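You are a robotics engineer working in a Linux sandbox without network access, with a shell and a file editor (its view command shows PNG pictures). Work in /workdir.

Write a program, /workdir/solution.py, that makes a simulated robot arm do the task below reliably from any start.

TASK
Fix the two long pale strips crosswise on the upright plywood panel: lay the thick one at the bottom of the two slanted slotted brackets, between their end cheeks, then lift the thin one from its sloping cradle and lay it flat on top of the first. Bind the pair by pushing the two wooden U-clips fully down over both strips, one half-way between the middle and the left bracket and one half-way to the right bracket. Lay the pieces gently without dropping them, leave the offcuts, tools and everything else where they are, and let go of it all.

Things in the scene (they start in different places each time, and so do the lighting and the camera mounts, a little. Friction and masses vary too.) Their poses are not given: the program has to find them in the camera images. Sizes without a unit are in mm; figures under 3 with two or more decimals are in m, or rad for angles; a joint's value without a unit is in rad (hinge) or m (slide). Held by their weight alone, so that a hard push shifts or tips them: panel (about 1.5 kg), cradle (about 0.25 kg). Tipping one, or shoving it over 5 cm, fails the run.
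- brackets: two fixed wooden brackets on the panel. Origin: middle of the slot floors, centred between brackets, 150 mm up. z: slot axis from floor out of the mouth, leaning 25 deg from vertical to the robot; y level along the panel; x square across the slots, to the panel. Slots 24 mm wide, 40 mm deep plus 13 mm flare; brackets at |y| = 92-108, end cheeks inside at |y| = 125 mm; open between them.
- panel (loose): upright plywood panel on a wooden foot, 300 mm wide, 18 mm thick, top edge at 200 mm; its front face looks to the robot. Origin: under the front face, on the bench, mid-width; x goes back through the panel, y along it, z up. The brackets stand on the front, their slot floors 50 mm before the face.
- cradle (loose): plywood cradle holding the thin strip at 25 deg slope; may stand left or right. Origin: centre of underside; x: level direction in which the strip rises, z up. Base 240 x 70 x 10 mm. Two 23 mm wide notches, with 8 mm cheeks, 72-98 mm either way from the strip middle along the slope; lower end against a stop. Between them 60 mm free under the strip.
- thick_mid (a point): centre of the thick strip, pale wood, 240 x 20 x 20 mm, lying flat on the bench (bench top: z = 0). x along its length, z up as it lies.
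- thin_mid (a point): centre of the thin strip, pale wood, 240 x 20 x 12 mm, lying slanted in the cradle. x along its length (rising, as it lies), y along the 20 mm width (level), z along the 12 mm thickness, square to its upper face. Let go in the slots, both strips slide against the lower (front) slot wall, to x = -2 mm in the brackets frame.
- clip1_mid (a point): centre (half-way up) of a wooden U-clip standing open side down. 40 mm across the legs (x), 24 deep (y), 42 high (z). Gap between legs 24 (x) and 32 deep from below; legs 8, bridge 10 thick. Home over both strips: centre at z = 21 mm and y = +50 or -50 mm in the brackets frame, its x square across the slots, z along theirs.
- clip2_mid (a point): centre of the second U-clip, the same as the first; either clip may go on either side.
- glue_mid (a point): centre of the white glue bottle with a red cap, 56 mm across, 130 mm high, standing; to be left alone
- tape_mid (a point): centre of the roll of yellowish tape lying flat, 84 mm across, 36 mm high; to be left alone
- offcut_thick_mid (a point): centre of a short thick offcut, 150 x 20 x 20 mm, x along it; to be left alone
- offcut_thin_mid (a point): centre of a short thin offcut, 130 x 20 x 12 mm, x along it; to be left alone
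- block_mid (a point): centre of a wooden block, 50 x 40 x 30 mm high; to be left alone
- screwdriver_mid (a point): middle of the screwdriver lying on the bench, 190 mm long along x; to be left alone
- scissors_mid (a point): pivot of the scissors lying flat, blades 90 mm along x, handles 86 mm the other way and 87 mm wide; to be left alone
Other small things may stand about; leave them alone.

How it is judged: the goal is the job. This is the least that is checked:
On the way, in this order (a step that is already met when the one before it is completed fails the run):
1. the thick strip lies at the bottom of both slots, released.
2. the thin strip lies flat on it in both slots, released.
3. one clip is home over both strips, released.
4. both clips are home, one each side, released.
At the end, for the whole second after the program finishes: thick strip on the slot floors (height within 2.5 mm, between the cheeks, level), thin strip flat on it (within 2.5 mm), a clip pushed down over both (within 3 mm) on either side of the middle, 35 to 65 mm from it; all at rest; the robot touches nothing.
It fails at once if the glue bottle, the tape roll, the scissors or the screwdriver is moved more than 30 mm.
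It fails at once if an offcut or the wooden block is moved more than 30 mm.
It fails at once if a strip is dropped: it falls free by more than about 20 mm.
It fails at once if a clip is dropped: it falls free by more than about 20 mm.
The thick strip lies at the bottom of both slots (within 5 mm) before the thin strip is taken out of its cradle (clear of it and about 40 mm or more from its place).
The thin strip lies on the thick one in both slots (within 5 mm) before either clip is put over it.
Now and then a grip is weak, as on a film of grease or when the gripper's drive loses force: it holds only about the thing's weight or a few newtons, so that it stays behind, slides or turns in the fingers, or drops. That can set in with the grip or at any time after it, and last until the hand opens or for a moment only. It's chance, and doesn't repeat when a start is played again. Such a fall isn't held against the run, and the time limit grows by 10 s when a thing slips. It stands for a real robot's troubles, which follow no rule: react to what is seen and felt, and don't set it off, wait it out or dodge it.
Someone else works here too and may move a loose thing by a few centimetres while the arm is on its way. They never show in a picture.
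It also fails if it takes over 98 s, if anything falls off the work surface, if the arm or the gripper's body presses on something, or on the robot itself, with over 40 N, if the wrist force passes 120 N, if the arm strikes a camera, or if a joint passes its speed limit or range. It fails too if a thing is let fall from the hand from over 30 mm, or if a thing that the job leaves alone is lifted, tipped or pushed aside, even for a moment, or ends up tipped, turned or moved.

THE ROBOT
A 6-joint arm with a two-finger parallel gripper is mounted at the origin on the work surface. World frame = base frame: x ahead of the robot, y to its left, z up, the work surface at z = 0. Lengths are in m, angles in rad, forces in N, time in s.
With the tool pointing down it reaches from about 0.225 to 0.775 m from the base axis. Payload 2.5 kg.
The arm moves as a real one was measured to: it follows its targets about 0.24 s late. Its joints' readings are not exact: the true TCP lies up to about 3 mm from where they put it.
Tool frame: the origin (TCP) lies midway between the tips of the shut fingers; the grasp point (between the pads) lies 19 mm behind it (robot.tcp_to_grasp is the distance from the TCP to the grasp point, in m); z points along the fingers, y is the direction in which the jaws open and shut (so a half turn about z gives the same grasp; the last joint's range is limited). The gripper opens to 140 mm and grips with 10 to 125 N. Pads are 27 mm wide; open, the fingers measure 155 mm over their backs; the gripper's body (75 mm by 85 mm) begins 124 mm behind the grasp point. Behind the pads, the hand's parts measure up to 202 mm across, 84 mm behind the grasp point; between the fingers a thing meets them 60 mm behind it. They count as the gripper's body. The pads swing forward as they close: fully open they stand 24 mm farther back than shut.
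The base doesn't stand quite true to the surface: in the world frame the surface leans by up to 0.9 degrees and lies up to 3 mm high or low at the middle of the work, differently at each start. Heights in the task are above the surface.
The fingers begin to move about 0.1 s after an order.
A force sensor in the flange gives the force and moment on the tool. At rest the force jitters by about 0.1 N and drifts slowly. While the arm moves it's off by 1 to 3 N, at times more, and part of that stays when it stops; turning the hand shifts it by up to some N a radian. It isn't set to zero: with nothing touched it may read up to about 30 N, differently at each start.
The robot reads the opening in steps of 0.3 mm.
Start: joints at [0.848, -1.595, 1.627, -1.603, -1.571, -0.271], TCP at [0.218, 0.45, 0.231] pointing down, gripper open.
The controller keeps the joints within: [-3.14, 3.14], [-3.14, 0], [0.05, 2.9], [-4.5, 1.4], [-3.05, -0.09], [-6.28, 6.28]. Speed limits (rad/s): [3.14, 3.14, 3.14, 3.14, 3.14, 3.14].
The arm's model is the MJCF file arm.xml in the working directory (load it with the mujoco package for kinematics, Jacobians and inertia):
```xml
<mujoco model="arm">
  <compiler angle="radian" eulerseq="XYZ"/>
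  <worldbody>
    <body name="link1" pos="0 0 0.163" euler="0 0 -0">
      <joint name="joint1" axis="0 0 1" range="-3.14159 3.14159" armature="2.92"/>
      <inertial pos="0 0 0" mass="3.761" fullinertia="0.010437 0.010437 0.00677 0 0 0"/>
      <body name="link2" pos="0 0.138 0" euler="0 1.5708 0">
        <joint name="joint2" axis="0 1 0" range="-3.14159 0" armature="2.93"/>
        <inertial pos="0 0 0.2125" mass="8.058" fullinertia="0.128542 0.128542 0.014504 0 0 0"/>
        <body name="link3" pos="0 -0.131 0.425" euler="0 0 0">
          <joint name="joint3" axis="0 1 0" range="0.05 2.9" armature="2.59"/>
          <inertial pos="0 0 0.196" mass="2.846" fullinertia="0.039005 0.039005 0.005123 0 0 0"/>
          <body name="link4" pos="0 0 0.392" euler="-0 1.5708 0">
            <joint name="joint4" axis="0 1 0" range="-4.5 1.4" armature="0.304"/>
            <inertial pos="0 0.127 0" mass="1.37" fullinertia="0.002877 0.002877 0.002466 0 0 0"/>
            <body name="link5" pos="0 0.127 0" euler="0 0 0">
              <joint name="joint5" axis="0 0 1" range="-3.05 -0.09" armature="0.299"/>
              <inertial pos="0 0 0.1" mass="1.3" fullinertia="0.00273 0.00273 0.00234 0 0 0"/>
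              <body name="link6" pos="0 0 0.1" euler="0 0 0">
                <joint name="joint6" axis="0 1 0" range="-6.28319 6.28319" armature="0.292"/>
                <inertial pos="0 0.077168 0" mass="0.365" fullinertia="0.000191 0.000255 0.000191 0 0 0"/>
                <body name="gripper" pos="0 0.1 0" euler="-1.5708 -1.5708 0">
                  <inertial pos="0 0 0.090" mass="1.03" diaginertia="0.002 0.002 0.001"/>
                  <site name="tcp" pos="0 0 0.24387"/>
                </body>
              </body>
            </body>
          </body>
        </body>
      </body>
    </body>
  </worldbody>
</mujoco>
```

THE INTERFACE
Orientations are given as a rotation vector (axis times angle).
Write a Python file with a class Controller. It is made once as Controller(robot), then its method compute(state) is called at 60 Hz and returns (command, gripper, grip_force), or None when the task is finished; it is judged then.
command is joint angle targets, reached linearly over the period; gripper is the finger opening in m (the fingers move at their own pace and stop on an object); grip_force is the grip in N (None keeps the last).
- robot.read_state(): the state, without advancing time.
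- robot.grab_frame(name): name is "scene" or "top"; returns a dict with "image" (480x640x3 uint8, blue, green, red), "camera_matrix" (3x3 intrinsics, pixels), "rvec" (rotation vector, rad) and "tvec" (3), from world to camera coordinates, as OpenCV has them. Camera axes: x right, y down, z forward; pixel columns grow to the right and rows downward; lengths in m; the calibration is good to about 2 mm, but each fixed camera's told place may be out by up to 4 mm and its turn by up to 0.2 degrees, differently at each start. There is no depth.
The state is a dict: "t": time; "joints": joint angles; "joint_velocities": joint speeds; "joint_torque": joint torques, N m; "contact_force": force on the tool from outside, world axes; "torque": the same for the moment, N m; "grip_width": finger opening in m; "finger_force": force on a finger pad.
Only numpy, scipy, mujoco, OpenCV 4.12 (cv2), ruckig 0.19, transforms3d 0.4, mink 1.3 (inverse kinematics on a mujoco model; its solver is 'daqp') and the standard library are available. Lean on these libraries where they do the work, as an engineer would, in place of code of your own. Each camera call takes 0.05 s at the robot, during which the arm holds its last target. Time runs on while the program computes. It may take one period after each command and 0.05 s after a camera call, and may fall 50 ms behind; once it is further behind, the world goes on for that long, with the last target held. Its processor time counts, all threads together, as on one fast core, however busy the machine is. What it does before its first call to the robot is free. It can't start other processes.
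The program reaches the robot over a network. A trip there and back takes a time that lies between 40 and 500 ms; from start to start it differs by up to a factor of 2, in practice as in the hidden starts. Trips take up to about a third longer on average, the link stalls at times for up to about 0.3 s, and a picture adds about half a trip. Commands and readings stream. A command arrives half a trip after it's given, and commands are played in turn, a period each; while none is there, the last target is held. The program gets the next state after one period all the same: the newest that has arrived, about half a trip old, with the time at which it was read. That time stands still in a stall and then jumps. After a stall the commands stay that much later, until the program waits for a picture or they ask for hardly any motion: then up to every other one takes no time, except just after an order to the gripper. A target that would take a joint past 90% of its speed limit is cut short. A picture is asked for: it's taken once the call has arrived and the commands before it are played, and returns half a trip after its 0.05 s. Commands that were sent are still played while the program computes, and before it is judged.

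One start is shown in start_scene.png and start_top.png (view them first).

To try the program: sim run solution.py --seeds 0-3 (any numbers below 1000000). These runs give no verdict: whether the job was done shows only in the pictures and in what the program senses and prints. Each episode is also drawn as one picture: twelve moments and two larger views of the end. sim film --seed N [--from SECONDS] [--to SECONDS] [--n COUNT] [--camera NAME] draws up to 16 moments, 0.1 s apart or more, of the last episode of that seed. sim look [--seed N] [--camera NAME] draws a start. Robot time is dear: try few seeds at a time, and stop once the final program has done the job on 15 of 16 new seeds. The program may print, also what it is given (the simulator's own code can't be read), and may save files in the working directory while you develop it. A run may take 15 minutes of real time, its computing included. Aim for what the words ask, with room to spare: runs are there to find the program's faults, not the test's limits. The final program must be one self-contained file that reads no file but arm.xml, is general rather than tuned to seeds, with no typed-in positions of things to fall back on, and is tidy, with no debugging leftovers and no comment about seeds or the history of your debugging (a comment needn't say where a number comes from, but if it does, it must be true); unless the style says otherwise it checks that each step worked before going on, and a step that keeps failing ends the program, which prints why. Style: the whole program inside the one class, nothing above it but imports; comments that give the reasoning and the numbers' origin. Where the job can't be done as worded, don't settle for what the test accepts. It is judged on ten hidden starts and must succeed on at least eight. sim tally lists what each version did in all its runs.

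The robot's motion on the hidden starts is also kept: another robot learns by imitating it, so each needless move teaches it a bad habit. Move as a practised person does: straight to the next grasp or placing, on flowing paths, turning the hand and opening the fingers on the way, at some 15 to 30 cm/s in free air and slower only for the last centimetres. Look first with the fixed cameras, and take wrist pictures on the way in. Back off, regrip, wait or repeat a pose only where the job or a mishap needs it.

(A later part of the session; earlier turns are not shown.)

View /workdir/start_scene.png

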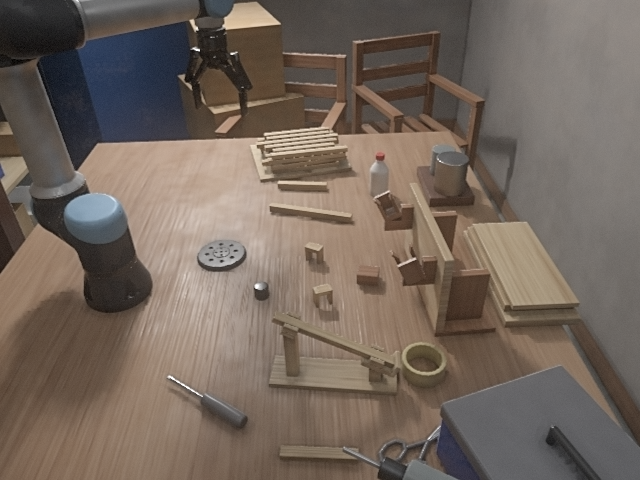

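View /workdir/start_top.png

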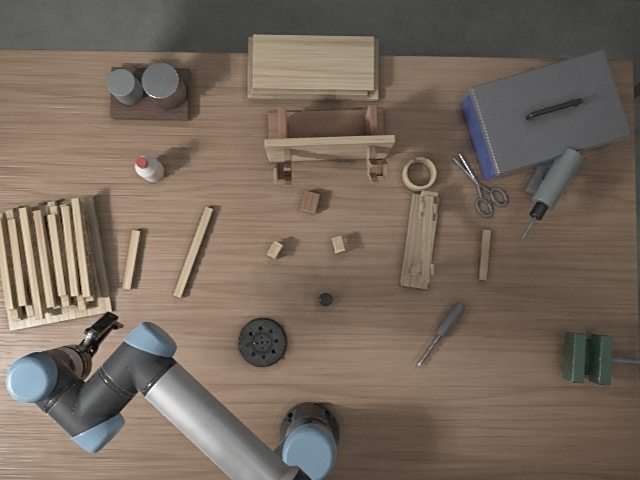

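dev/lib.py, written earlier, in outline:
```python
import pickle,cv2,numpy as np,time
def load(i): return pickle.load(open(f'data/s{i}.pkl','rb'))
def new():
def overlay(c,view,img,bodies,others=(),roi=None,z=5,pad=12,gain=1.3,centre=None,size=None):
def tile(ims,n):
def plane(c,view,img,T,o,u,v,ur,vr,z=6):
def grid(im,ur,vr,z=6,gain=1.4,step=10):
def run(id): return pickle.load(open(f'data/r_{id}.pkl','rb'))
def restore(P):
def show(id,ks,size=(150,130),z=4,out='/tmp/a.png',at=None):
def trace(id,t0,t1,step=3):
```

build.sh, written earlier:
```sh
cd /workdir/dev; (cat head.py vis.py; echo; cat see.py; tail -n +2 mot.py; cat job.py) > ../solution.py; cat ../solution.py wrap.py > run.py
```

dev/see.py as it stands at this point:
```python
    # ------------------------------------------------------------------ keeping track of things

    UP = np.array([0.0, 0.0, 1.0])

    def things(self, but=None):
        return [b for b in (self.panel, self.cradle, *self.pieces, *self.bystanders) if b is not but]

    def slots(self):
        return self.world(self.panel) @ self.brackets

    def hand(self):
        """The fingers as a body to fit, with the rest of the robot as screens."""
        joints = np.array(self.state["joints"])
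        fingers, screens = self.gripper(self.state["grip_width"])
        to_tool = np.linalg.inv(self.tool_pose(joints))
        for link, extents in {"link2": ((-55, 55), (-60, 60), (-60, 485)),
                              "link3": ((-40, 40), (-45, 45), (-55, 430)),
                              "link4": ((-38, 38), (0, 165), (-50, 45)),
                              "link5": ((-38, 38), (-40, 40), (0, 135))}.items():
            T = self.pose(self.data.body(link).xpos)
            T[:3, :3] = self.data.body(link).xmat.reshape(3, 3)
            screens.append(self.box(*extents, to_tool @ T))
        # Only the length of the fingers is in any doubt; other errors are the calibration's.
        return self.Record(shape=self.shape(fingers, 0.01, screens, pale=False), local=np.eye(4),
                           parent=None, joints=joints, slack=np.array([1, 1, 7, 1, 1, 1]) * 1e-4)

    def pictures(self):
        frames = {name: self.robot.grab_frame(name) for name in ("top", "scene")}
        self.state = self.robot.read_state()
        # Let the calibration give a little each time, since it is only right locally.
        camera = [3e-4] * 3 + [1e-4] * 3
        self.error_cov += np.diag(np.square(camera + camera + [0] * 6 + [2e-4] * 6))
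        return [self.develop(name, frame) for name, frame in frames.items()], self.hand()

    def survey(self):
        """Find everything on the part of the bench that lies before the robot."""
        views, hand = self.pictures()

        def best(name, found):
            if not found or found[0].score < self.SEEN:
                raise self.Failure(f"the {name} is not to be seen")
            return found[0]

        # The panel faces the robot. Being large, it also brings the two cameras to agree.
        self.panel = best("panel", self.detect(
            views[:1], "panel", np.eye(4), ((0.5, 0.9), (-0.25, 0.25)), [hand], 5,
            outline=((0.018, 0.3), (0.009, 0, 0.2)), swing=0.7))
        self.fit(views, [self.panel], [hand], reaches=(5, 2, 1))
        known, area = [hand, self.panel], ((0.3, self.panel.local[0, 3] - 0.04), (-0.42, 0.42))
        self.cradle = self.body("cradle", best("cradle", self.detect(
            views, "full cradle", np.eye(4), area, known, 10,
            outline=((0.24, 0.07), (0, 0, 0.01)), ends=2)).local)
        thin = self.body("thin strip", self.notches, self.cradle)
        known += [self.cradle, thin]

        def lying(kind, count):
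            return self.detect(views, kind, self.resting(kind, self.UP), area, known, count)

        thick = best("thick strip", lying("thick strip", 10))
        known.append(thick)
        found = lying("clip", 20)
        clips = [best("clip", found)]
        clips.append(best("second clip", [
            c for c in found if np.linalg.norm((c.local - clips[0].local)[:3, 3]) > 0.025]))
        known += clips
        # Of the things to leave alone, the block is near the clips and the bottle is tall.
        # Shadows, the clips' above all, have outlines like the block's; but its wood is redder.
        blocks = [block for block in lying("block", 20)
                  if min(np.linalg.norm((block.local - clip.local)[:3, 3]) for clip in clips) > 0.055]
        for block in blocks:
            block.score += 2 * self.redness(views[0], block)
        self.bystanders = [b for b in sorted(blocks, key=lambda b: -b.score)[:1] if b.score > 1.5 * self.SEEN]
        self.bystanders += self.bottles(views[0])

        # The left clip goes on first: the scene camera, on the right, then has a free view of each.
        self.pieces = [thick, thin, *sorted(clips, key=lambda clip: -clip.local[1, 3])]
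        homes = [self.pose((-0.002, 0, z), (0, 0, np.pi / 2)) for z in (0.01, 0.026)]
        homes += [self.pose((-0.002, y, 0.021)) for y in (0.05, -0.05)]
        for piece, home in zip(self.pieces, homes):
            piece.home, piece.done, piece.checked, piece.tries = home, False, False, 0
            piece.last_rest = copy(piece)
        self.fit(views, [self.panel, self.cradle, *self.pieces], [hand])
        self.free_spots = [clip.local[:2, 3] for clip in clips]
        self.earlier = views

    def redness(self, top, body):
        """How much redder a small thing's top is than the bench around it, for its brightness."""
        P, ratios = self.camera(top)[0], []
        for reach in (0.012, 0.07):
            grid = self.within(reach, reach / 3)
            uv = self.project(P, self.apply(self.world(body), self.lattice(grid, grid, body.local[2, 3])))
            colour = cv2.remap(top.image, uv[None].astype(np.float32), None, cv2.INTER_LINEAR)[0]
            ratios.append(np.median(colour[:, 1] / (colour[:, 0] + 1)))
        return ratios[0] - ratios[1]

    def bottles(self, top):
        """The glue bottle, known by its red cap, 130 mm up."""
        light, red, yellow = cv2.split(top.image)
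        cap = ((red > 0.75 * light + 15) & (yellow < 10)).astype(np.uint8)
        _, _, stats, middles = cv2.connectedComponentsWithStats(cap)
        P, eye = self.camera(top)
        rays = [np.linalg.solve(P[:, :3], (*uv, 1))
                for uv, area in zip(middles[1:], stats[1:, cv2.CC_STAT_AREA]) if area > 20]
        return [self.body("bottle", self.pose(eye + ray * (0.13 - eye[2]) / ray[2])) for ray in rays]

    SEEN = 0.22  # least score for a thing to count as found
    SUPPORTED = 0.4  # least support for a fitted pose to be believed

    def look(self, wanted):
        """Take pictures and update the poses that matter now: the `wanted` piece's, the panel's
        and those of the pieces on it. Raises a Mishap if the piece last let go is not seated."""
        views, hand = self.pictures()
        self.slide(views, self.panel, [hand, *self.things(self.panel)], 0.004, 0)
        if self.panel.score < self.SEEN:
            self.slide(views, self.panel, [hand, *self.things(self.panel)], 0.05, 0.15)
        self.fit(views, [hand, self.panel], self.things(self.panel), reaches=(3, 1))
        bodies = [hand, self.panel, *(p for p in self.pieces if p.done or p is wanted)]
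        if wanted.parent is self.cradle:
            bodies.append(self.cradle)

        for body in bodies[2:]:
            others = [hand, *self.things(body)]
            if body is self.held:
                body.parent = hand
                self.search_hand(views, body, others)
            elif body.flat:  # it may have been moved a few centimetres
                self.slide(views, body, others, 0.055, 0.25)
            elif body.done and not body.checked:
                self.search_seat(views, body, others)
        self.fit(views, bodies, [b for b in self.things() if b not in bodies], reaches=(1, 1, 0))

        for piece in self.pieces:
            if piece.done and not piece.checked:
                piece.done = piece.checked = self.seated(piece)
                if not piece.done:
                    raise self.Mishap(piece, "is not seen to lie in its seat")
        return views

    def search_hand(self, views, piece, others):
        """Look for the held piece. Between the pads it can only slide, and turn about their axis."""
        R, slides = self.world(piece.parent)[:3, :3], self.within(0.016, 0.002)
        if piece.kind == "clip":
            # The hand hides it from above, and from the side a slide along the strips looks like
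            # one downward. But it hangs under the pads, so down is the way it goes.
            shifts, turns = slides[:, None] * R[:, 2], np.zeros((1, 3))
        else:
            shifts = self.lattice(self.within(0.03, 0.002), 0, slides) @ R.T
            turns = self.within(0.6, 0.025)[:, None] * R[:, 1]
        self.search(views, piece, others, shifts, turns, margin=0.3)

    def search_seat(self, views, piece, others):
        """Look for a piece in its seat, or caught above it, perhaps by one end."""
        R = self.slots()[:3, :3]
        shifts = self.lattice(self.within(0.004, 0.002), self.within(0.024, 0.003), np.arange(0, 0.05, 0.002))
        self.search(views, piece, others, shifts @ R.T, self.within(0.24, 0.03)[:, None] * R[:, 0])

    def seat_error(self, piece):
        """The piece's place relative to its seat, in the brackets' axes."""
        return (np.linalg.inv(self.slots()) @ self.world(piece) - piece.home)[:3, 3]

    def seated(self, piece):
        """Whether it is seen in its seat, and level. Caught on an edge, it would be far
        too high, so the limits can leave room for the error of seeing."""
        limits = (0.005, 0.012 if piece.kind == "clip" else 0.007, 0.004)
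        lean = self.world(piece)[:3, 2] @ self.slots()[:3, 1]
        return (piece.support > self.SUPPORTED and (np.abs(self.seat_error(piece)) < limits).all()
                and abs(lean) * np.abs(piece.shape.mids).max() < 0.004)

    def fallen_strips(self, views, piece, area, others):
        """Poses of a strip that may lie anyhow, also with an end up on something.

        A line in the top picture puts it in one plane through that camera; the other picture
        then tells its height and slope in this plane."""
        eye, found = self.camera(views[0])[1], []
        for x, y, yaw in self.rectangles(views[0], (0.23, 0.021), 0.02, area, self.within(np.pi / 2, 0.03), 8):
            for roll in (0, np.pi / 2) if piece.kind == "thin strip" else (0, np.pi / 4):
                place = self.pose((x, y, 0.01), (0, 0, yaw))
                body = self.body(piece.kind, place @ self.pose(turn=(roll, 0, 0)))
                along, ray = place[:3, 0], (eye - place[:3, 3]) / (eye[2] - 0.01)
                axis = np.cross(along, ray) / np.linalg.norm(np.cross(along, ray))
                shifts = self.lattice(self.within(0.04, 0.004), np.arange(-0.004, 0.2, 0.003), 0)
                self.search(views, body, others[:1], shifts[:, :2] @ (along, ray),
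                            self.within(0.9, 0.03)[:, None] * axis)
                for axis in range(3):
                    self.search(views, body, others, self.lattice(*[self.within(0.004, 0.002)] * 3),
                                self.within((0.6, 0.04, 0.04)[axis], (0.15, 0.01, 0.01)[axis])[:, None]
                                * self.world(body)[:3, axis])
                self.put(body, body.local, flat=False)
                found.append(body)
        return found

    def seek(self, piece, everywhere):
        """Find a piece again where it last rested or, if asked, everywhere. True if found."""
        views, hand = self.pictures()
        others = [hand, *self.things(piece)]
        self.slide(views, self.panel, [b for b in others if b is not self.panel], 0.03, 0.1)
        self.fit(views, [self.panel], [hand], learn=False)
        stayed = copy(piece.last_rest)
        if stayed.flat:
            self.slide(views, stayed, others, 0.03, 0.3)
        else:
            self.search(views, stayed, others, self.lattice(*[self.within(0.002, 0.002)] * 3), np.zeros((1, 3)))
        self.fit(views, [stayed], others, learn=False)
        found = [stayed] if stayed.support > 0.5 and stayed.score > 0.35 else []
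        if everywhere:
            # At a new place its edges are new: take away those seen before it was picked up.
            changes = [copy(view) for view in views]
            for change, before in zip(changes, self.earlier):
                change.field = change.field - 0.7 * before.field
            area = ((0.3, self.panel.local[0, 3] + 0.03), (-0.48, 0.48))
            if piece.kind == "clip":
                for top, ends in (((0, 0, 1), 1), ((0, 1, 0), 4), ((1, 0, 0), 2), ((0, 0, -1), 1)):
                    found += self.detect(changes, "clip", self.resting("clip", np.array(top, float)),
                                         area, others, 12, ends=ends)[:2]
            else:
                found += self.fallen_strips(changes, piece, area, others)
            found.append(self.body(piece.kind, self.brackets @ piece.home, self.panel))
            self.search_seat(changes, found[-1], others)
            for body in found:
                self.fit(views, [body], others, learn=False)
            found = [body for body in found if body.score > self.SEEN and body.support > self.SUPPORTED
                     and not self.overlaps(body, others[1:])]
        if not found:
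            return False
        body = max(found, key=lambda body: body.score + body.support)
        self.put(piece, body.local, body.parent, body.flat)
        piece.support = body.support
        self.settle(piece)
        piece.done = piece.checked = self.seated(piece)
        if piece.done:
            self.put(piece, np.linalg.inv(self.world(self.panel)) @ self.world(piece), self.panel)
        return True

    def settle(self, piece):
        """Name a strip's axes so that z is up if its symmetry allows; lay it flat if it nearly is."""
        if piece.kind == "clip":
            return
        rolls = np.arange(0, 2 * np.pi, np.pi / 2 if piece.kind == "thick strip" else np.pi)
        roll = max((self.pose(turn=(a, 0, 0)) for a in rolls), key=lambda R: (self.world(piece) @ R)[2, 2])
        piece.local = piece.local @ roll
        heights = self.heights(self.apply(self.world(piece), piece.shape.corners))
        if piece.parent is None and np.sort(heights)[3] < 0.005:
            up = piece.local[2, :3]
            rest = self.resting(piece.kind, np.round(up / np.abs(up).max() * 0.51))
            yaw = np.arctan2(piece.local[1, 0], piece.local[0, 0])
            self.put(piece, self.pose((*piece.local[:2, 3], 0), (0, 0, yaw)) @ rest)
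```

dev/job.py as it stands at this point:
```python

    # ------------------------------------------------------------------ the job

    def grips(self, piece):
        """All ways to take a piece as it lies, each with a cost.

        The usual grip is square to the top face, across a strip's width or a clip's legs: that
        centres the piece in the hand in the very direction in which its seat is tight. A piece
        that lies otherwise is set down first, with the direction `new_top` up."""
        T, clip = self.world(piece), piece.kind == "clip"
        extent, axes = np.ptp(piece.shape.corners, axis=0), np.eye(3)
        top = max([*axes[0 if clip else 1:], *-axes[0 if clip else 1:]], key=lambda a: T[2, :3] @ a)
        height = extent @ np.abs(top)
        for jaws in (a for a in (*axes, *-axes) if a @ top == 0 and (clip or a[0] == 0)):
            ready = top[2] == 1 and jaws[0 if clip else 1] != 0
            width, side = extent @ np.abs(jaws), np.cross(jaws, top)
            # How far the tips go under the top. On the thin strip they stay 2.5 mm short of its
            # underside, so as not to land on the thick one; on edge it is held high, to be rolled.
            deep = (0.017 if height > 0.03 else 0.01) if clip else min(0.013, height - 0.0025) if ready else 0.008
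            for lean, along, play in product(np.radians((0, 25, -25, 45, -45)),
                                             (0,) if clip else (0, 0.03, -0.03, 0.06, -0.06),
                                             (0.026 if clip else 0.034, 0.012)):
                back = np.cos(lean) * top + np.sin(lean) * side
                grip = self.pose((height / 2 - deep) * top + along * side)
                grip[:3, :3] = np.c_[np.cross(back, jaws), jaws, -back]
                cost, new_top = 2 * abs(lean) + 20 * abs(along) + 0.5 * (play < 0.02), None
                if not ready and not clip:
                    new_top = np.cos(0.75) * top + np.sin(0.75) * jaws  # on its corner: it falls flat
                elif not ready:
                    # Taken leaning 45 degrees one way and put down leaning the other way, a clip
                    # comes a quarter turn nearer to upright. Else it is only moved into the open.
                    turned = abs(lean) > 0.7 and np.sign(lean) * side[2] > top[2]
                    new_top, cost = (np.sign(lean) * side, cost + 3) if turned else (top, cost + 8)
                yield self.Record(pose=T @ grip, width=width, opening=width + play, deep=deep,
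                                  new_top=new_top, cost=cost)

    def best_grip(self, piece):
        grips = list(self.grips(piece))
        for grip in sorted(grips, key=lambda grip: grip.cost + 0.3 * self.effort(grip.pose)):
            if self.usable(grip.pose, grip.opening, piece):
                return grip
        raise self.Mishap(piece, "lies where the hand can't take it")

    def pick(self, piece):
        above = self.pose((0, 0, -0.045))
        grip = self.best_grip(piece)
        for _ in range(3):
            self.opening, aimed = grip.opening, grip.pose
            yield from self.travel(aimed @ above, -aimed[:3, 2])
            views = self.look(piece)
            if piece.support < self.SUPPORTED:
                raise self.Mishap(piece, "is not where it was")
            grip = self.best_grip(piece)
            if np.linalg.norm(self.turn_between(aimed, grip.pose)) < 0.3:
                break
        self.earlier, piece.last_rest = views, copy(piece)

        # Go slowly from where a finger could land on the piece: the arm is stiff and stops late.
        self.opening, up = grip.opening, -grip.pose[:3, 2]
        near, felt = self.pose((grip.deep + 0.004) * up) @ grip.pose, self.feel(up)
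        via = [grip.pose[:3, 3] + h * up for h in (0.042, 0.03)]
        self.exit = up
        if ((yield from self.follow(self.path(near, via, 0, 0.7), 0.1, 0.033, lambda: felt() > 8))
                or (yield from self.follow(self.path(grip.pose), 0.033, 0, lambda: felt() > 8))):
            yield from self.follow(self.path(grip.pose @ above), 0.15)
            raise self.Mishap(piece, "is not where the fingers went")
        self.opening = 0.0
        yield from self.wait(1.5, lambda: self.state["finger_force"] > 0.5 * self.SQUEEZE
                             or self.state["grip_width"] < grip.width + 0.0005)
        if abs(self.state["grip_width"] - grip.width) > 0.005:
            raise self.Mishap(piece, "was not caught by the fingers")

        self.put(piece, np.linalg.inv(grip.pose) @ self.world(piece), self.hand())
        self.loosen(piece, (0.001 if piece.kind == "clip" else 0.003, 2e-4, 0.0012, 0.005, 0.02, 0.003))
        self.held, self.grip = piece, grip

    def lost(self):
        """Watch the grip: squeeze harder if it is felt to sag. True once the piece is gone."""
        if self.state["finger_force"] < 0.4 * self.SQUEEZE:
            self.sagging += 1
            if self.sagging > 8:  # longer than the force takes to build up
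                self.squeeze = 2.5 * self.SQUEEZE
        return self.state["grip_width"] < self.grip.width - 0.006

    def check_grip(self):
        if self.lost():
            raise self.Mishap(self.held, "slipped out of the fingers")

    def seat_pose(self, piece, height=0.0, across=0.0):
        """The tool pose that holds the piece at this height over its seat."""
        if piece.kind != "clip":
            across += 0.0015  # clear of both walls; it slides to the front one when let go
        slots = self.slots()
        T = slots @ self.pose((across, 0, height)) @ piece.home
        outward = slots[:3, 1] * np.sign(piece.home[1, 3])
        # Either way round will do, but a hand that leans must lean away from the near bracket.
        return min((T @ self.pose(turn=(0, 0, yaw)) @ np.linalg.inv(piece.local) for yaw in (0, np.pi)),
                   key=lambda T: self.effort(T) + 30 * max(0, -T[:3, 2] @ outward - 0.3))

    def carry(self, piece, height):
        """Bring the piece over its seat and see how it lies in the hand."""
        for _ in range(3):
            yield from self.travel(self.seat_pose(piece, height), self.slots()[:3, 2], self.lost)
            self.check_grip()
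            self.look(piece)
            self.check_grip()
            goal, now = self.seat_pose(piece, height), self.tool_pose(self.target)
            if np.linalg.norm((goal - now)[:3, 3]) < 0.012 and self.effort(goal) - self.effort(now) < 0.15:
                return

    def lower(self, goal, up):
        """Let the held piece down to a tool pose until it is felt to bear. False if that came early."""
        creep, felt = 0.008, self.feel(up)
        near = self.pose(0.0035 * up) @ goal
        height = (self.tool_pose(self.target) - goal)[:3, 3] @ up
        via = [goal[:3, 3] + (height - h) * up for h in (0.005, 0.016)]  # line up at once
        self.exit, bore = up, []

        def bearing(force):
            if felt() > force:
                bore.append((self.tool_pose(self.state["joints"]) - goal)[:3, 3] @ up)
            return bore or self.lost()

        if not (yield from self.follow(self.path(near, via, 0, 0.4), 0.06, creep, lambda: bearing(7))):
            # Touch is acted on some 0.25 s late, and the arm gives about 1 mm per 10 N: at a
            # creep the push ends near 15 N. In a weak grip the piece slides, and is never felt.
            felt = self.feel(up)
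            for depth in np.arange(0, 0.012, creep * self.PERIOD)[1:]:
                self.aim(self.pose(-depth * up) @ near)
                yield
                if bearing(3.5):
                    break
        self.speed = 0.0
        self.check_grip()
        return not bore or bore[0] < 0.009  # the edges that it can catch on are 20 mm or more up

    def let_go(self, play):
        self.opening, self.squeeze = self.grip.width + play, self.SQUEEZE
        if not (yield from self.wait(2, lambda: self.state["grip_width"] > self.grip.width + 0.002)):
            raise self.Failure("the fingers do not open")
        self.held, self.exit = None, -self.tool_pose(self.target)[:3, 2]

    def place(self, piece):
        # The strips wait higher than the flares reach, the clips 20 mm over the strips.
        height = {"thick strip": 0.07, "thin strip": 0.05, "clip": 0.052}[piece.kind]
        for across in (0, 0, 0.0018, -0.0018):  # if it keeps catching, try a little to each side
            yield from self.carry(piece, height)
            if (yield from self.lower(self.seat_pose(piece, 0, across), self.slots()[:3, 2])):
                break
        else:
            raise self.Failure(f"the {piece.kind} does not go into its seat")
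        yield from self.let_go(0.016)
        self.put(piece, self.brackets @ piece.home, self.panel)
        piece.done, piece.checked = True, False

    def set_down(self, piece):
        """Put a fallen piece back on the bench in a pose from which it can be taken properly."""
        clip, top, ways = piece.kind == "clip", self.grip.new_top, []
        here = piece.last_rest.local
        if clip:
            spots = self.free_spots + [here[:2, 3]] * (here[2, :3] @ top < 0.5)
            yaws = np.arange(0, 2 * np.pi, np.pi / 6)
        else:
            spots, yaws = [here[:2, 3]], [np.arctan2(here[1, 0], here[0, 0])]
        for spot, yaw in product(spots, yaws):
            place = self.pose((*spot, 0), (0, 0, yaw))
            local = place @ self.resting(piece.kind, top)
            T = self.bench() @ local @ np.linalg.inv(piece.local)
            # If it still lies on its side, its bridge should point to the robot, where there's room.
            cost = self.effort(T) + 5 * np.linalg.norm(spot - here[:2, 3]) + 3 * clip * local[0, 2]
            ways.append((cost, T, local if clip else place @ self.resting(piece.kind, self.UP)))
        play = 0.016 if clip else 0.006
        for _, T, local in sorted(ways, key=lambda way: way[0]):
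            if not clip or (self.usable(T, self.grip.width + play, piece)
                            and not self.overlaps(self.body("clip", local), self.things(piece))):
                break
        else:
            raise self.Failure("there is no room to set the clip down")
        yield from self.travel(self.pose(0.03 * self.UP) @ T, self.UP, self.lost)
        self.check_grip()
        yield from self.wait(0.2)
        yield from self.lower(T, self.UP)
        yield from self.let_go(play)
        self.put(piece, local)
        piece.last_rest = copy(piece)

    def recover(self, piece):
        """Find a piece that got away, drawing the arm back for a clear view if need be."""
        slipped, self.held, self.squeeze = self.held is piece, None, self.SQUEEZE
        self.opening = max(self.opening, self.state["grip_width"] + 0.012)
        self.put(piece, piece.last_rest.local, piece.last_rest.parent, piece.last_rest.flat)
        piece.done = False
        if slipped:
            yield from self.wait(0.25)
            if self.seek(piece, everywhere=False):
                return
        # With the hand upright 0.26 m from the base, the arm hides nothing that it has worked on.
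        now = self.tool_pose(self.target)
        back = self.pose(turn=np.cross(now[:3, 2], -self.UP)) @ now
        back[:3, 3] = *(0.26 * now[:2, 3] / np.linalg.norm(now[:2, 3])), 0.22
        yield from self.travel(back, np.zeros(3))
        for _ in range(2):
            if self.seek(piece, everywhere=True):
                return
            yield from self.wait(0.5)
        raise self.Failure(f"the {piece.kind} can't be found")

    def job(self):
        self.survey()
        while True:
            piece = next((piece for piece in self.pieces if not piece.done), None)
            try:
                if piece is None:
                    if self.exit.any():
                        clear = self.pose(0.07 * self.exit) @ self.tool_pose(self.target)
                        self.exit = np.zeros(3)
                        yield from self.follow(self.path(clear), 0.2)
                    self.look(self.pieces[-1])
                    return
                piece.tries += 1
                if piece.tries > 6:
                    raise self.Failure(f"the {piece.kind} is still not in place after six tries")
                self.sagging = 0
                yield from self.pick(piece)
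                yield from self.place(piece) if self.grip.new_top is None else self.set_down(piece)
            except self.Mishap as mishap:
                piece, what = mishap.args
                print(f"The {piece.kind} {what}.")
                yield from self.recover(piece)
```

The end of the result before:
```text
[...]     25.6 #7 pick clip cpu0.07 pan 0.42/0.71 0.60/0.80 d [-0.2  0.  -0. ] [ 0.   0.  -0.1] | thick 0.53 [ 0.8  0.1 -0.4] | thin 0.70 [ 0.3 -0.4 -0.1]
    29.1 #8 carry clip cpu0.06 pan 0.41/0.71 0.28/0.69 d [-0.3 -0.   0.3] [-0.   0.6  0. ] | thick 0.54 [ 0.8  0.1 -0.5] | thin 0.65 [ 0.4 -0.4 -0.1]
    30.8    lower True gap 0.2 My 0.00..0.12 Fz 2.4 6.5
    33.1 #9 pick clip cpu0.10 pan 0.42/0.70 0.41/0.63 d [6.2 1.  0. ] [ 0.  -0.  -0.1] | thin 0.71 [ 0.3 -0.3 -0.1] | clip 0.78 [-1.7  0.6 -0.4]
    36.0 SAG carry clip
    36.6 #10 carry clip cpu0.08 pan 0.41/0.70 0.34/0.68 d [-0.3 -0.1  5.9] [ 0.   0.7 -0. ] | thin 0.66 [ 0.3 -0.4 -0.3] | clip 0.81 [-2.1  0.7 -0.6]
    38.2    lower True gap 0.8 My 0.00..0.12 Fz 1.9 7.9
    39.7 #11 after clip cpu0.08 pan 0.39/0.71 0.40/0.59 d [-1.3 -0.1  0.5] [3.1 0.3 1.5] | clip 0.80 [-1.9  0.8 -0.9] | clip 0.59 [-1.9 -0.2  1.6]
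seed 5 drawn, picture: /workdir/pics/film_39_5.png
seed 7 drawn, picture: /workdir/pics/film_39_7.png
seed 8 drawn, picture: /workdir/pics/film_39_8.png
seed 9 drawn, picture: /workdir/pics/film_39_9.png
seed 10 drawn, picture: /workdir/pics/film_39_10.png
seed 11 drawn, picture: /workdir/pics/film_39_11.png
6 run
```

```bash
cd /workdir/dev; cat > t8.py <<'E'
from lib import *
ims=[]
for id in('970504','708843','204807','097504','705859','731035','740927','254671'):
    R=run(id);P=dict(R['pics'][2]);P['errors']=R['pics'][1]['errors'];P['cov']=R['pics'][1]['cov']
    c,B,V=restore(P);h=c.hand();p=B[0];p.local=np.linalg.inv(c.bench())@R['pics'][1]['things'][0][1]
    c.fit(V,[h,p],[],reaches=(3,1))
    L=np.linalg.inv(c.world(h))@P['things'][2][1];L[:3,:3]=L[:3,:3].round();L[:3,3]=0,0,-.003
    k=c.body('thick strip',L,h);c.search(V,k,[h,p],np.zeros((1,3)),np.zeros((1,3)));s0=k.score
    if len(ims)<4: ims+=[overlay(c,v,P['frames'][n]['image'],[k,h],[p],z=6,gain=1.1,centre=c.world(h)[:3,3],size=(130,110)) for v,n in zip(V,('top','scene'))]
    c.search_hand(V,k,[h,p]);print(id,'%.2f %.2f'%(s0,k.score),(k.local-L)[:3,3]*1000,np.degrees(c.turn_between(L,k.local)),end=' ')
    k.local=L;c.loosen(k,(0.003, 2e-4, 0.0012, 0.005, 0.02, 0.003));e=c.errors;c.fit(V,[h,p,k],[],reaches=(2,1,0));print((k.local-L)[:3,3]*1000,np.degrees(c.turn_between(L,k.local)),'%.2f'%k.support,[m for m in R['msg'] if 'lower' in m][0][8:28])
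cv2.imwrite('/tmp/a.png',tile(ims,2))
E
python t8.py
```

View /tmp/a.png

```text
970504 0.36 0.60 [ 0.  0. -4.] [-0.   -1.43 -0.  ] [-0.61  0.19 -1.81] [-0.01 -0.98 -0.01] 0.66 lower True gap 4.0 M
708843 0.44 0.62 [ 0. -0. -4.] [-0.   -1.43  0.  ] [-0.27  0.17 -1.37] [ 0.01 -0.99 -0.02] 0.68 ower True gap 3.4 My
204807 0.31 0.65 [ 0.  0. -6.] [0. 0. 0.] [ 1.06 -0.19 -2.3 ] [-0.01 -0.27 -0.01] 0.74 lower True gap 3.0 M
097504 0.43 0.52 [-2.  0. -0.] [0. 0. 0.] [-2.46  0.05 -0.62] [ 0.04 -0.56 -0.11] 0.72 lower True gap 4.0 M
705859 0.39 0.39 [-0.  0. -0.] [0. 0. 0.] [ 0.61  0.05 -0.53] [-0.    0.08  0.06] 0.59 lower True gap -1.2 
731035 0.37 0.37 [0. 0. 0.] [0. 0. 0.] [ 0.3  -0.08 -0.81] [-0.01  0.34 -0.05] 0.61 lower True gap 0.2 M
740927 0.61 0.61 [0. 0. 0.] [0. 0. 0.] [ 1.27  0.12 -1.08] [ 0.   -0.56  0.04] 0.73 lower True gap 2.0 M
254671 0.57 0.57 [ 0. -0. -0.] [0. 0. 0.] [-1.24 -0.04 -0.41] [ 0.03  0.1  -0.07] 0.68 lower True gap -0.3
```

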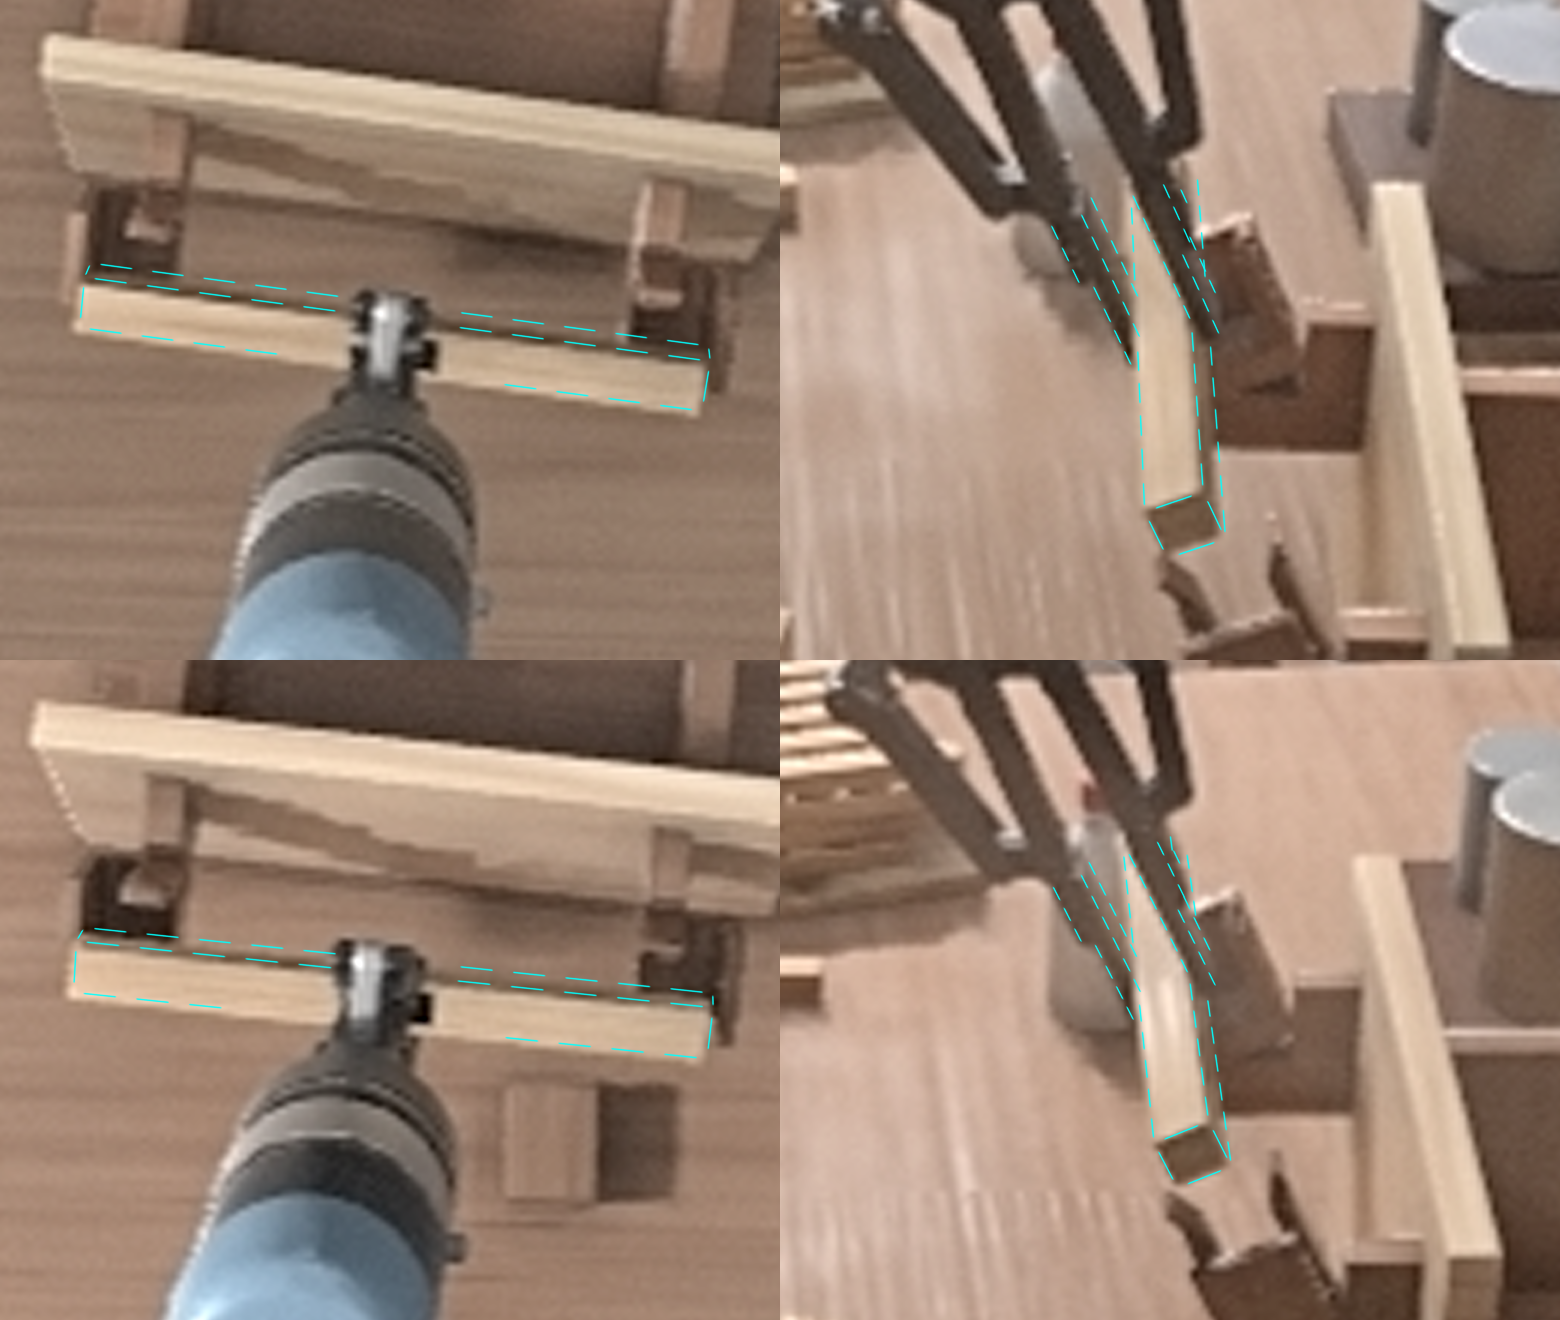

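```bash
cd /workdir/dev; python - <<'E'
s=open('see.py').read()
s=s.replace('''        R, slides = self.world(piece.parent)[:3, :3], self.within(0.016, 0.002)
''','''        R, before = self.world(piece.parent)[:3, :3], piece.local
        slides = np.arange(-0.016 if self.grip.pushed else 0, 0.017, 0.002)  # outward, unless pushed in
''').replace('''turns, margin=0.3)
''','''turns, margin=0.3)
        if not np.allclose(piece.local, before):
            self.loosen(piece, (0.003, 2e-4, 0.002, 0.005, 0.02, 0.003))
''')
s=s.replace("self.search(views, piece, others, shifts @ R.T, self.within(0.24, 0.03)[:, None] * R[:, 0])","turns = self.within(0.24, 0.03)[:, None] * R[:, 0]\n        self.search(views, piece, others, shifts @ R.T, turns, margin=0.35)")
s=s.replace("self.within(0.024, 0.003), np.arange(0, 0.05, 0.002))","self.within(0.015, 0.003), np.arange(0, 0.045, 0.002))")
open('see.py','w').write(s)
s=open('job.py').read()
s=s.replace("2e-4, 0.0012, 0.005, 0.02, 0.003))","2e-4, 0.001, 0.005, 0.004, 0.003))")
s=s.replace("new_top=new_top, cost=cost)","new_top=new_top, cost=cost, pushed=False, sagging=0)").replace("self.sagging","self.grip.sagging").replace("                self.grip.sagging = 0\n","")
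s=s.replace("        self.speed = 0.0\n        self.check_grip()","        self.speed, self.grip.pushed = 0.0, True\n        self.check_grip()")
open('job.py','w').write(s)
E
sed -i 's/s.sagging>8/s.grip.sagging>8/' wrap.py
cat > inject.py <<'E'

_Logged=Controller
class Controller(_Logged):
    _did=False;_t0=None
    def compute(s,state):
        r=super().compute(state)
        if r is None: return r
        if not s._did and s.held is s.pieces[PIECE]:
            if s._t0 is None: s._t0=state['t']
            if state['t']>s._t0+DELAY:
                if state['t']>s._t0+DELAY+.25: s._did=True;s.say('INJECTED')
                return r[0],s.grip.width+.008,r[2]
        return r
E
sh build.sh; cd ..; (cat dev/run.py; echo "PIECE=0;DELAY=1.3"; cat dev/inject.py) > dev/inj.py; sim run dev/inj.py --seeds 12 | cut -c 1-190
```

```text
seed 12: ran (53.26 s, 4.66 s of it while the program computed)
  peaks (forces smoothed over 0.04 s; joint_speed as a share of its limit): {'wrist_N': 22.11, 'joint_speed': 0.61}
  printed:
    log 537208
    0.4 survey panel 0.67 cradle 0.64 thick 0.74 thin 0.67 clip 0.61 clip 0.73 bottle 0.00
    4.0 #1 pick thick cpu0.09 pan 0.42/0.68 0.65/0.66 d [-0.6  2.2  1.4] [ 0.  0. -0.]
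    7.1 INJECTED
    7.2 SAG carry thick
    The thick strip slipped out of the fingers.
    7.5 RECOVER from carry thick
    8.2 #2 seek thick False False cpu0.10 0.66 [459.4 282.9   8.1] up [ 0. -0.  1.] flat True done False
    10.5 #3 seek thick True True cpu1.74 0.76 [532.3 112.2  10.4] up [-0. -0.  1.] flat True done False
    14.8 #4 pick thick cpu0.10 pan 0.43/0.68 0.71/0.74 d [ 0.2 -0.4 -0.4] [ 0.  -0.  -0.1]
    18.4 #5 carry thick cpu0.07 pan 0.40/0.67 0.24/0.64 d [-1.4 -0.3 -1.8] [-0.1  0.1  0. ]
    20.3    lower True gap 1.2 My 0.00..0.13 Fz 0.5 5.3
    23.2 #6 pick thin cpu0.21 pan 0.37/0.65 0.00/0.66 d [-0.3 -0.1  0.6] [ 0.   0.  -0.1] | thick 0.74 [-0.1  0.  -0. ]
    27.4 #7 carry thin cpu0.08 pan 0.35/0.68 0.37/0.59 d [ 0.2 -0.1 -0.4] [-0.  -0.   0.1] | thick 0.80 [-0.5 -0.2 -0.2]
    29.4    lower True gap -1.2 My -0.00..0.04 Fz 1.8 4.6
    31.6 #8 pick clip cpu0.08 pan 0.40/0.67 0.45/0.66 d [-0.1 -1.2 -0. ] [-0.  -0.  -1.7] | thick 0.82 [-0.7  0.3 -0.2] | thin 0.62 [-0.2  0.7  0.1]
    35.4 #9 carry clip cpu0.06 pan 0.39/0.68 0.26/0.64 d [0.1 0.  0.1] [-0. -0.  0.] | thick 0.74 [-0.6  0.1 -0.3] | thin 0.61 [-0.2  0.9  0.2]
    37.3    lower True gap -0.2 My 0.00..0.27 Fz 1.0 0.1
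    40.0 #10 pick clip cpu0.08 pan 0.40/0.67 0.48/0.74 d [-1.3 -0.4  0. ] [0. 0. 2.] | thin 0.63 [-0.1  0.8  0.1] | clip 0.71 [-2.2  0.8 -0.1]
    42.1 SAG carry clip
    The clip slipped out of the fingers.
    42.5 RECOVER from carry clip
    43.2 #11 seek clip False True cpu0.08 0.76 [477.5 -48.2  22.8] up [0. 0. 1.] flat True done False
    44.5 #12 pick clip cpu0.08 pan 0.41/0.67 0.57/0.75 d [-0.  -0.1 -0.2] [ 0.   0.  -0.2] | thin 0.63 [-0.1  0.9  0. ] | clip 0.71 [-2.3  1.1 -0.3]
    48.2 #13 carry clip cpu0.08 pan 0.40/0.68 0.24/0.58 d [-0.2 -0.1 -0.1] [ 0. -0.  0.] | thin 0.63 [-0.1  0.8 -0.2] | clip 0.70 [-2.2  1.4  0.2]
    50.1    lower True gap -0.1 My 0.00..0.22 Fz 0.0 -2.0
    51.8 #14 after clip cpu0.08 pan 0.39/0.69 0.32/0.67 d [ 0.4 -0.1 -1. ] [-0.1 -0.1  0. ] | clip 0.71 [-2.   1.3  0.4] | clip 0.67 [-2.  -0.1 -0.2]
seed 12 drawn, picture: /workdir/pics/film_40_12.png
1 run
```

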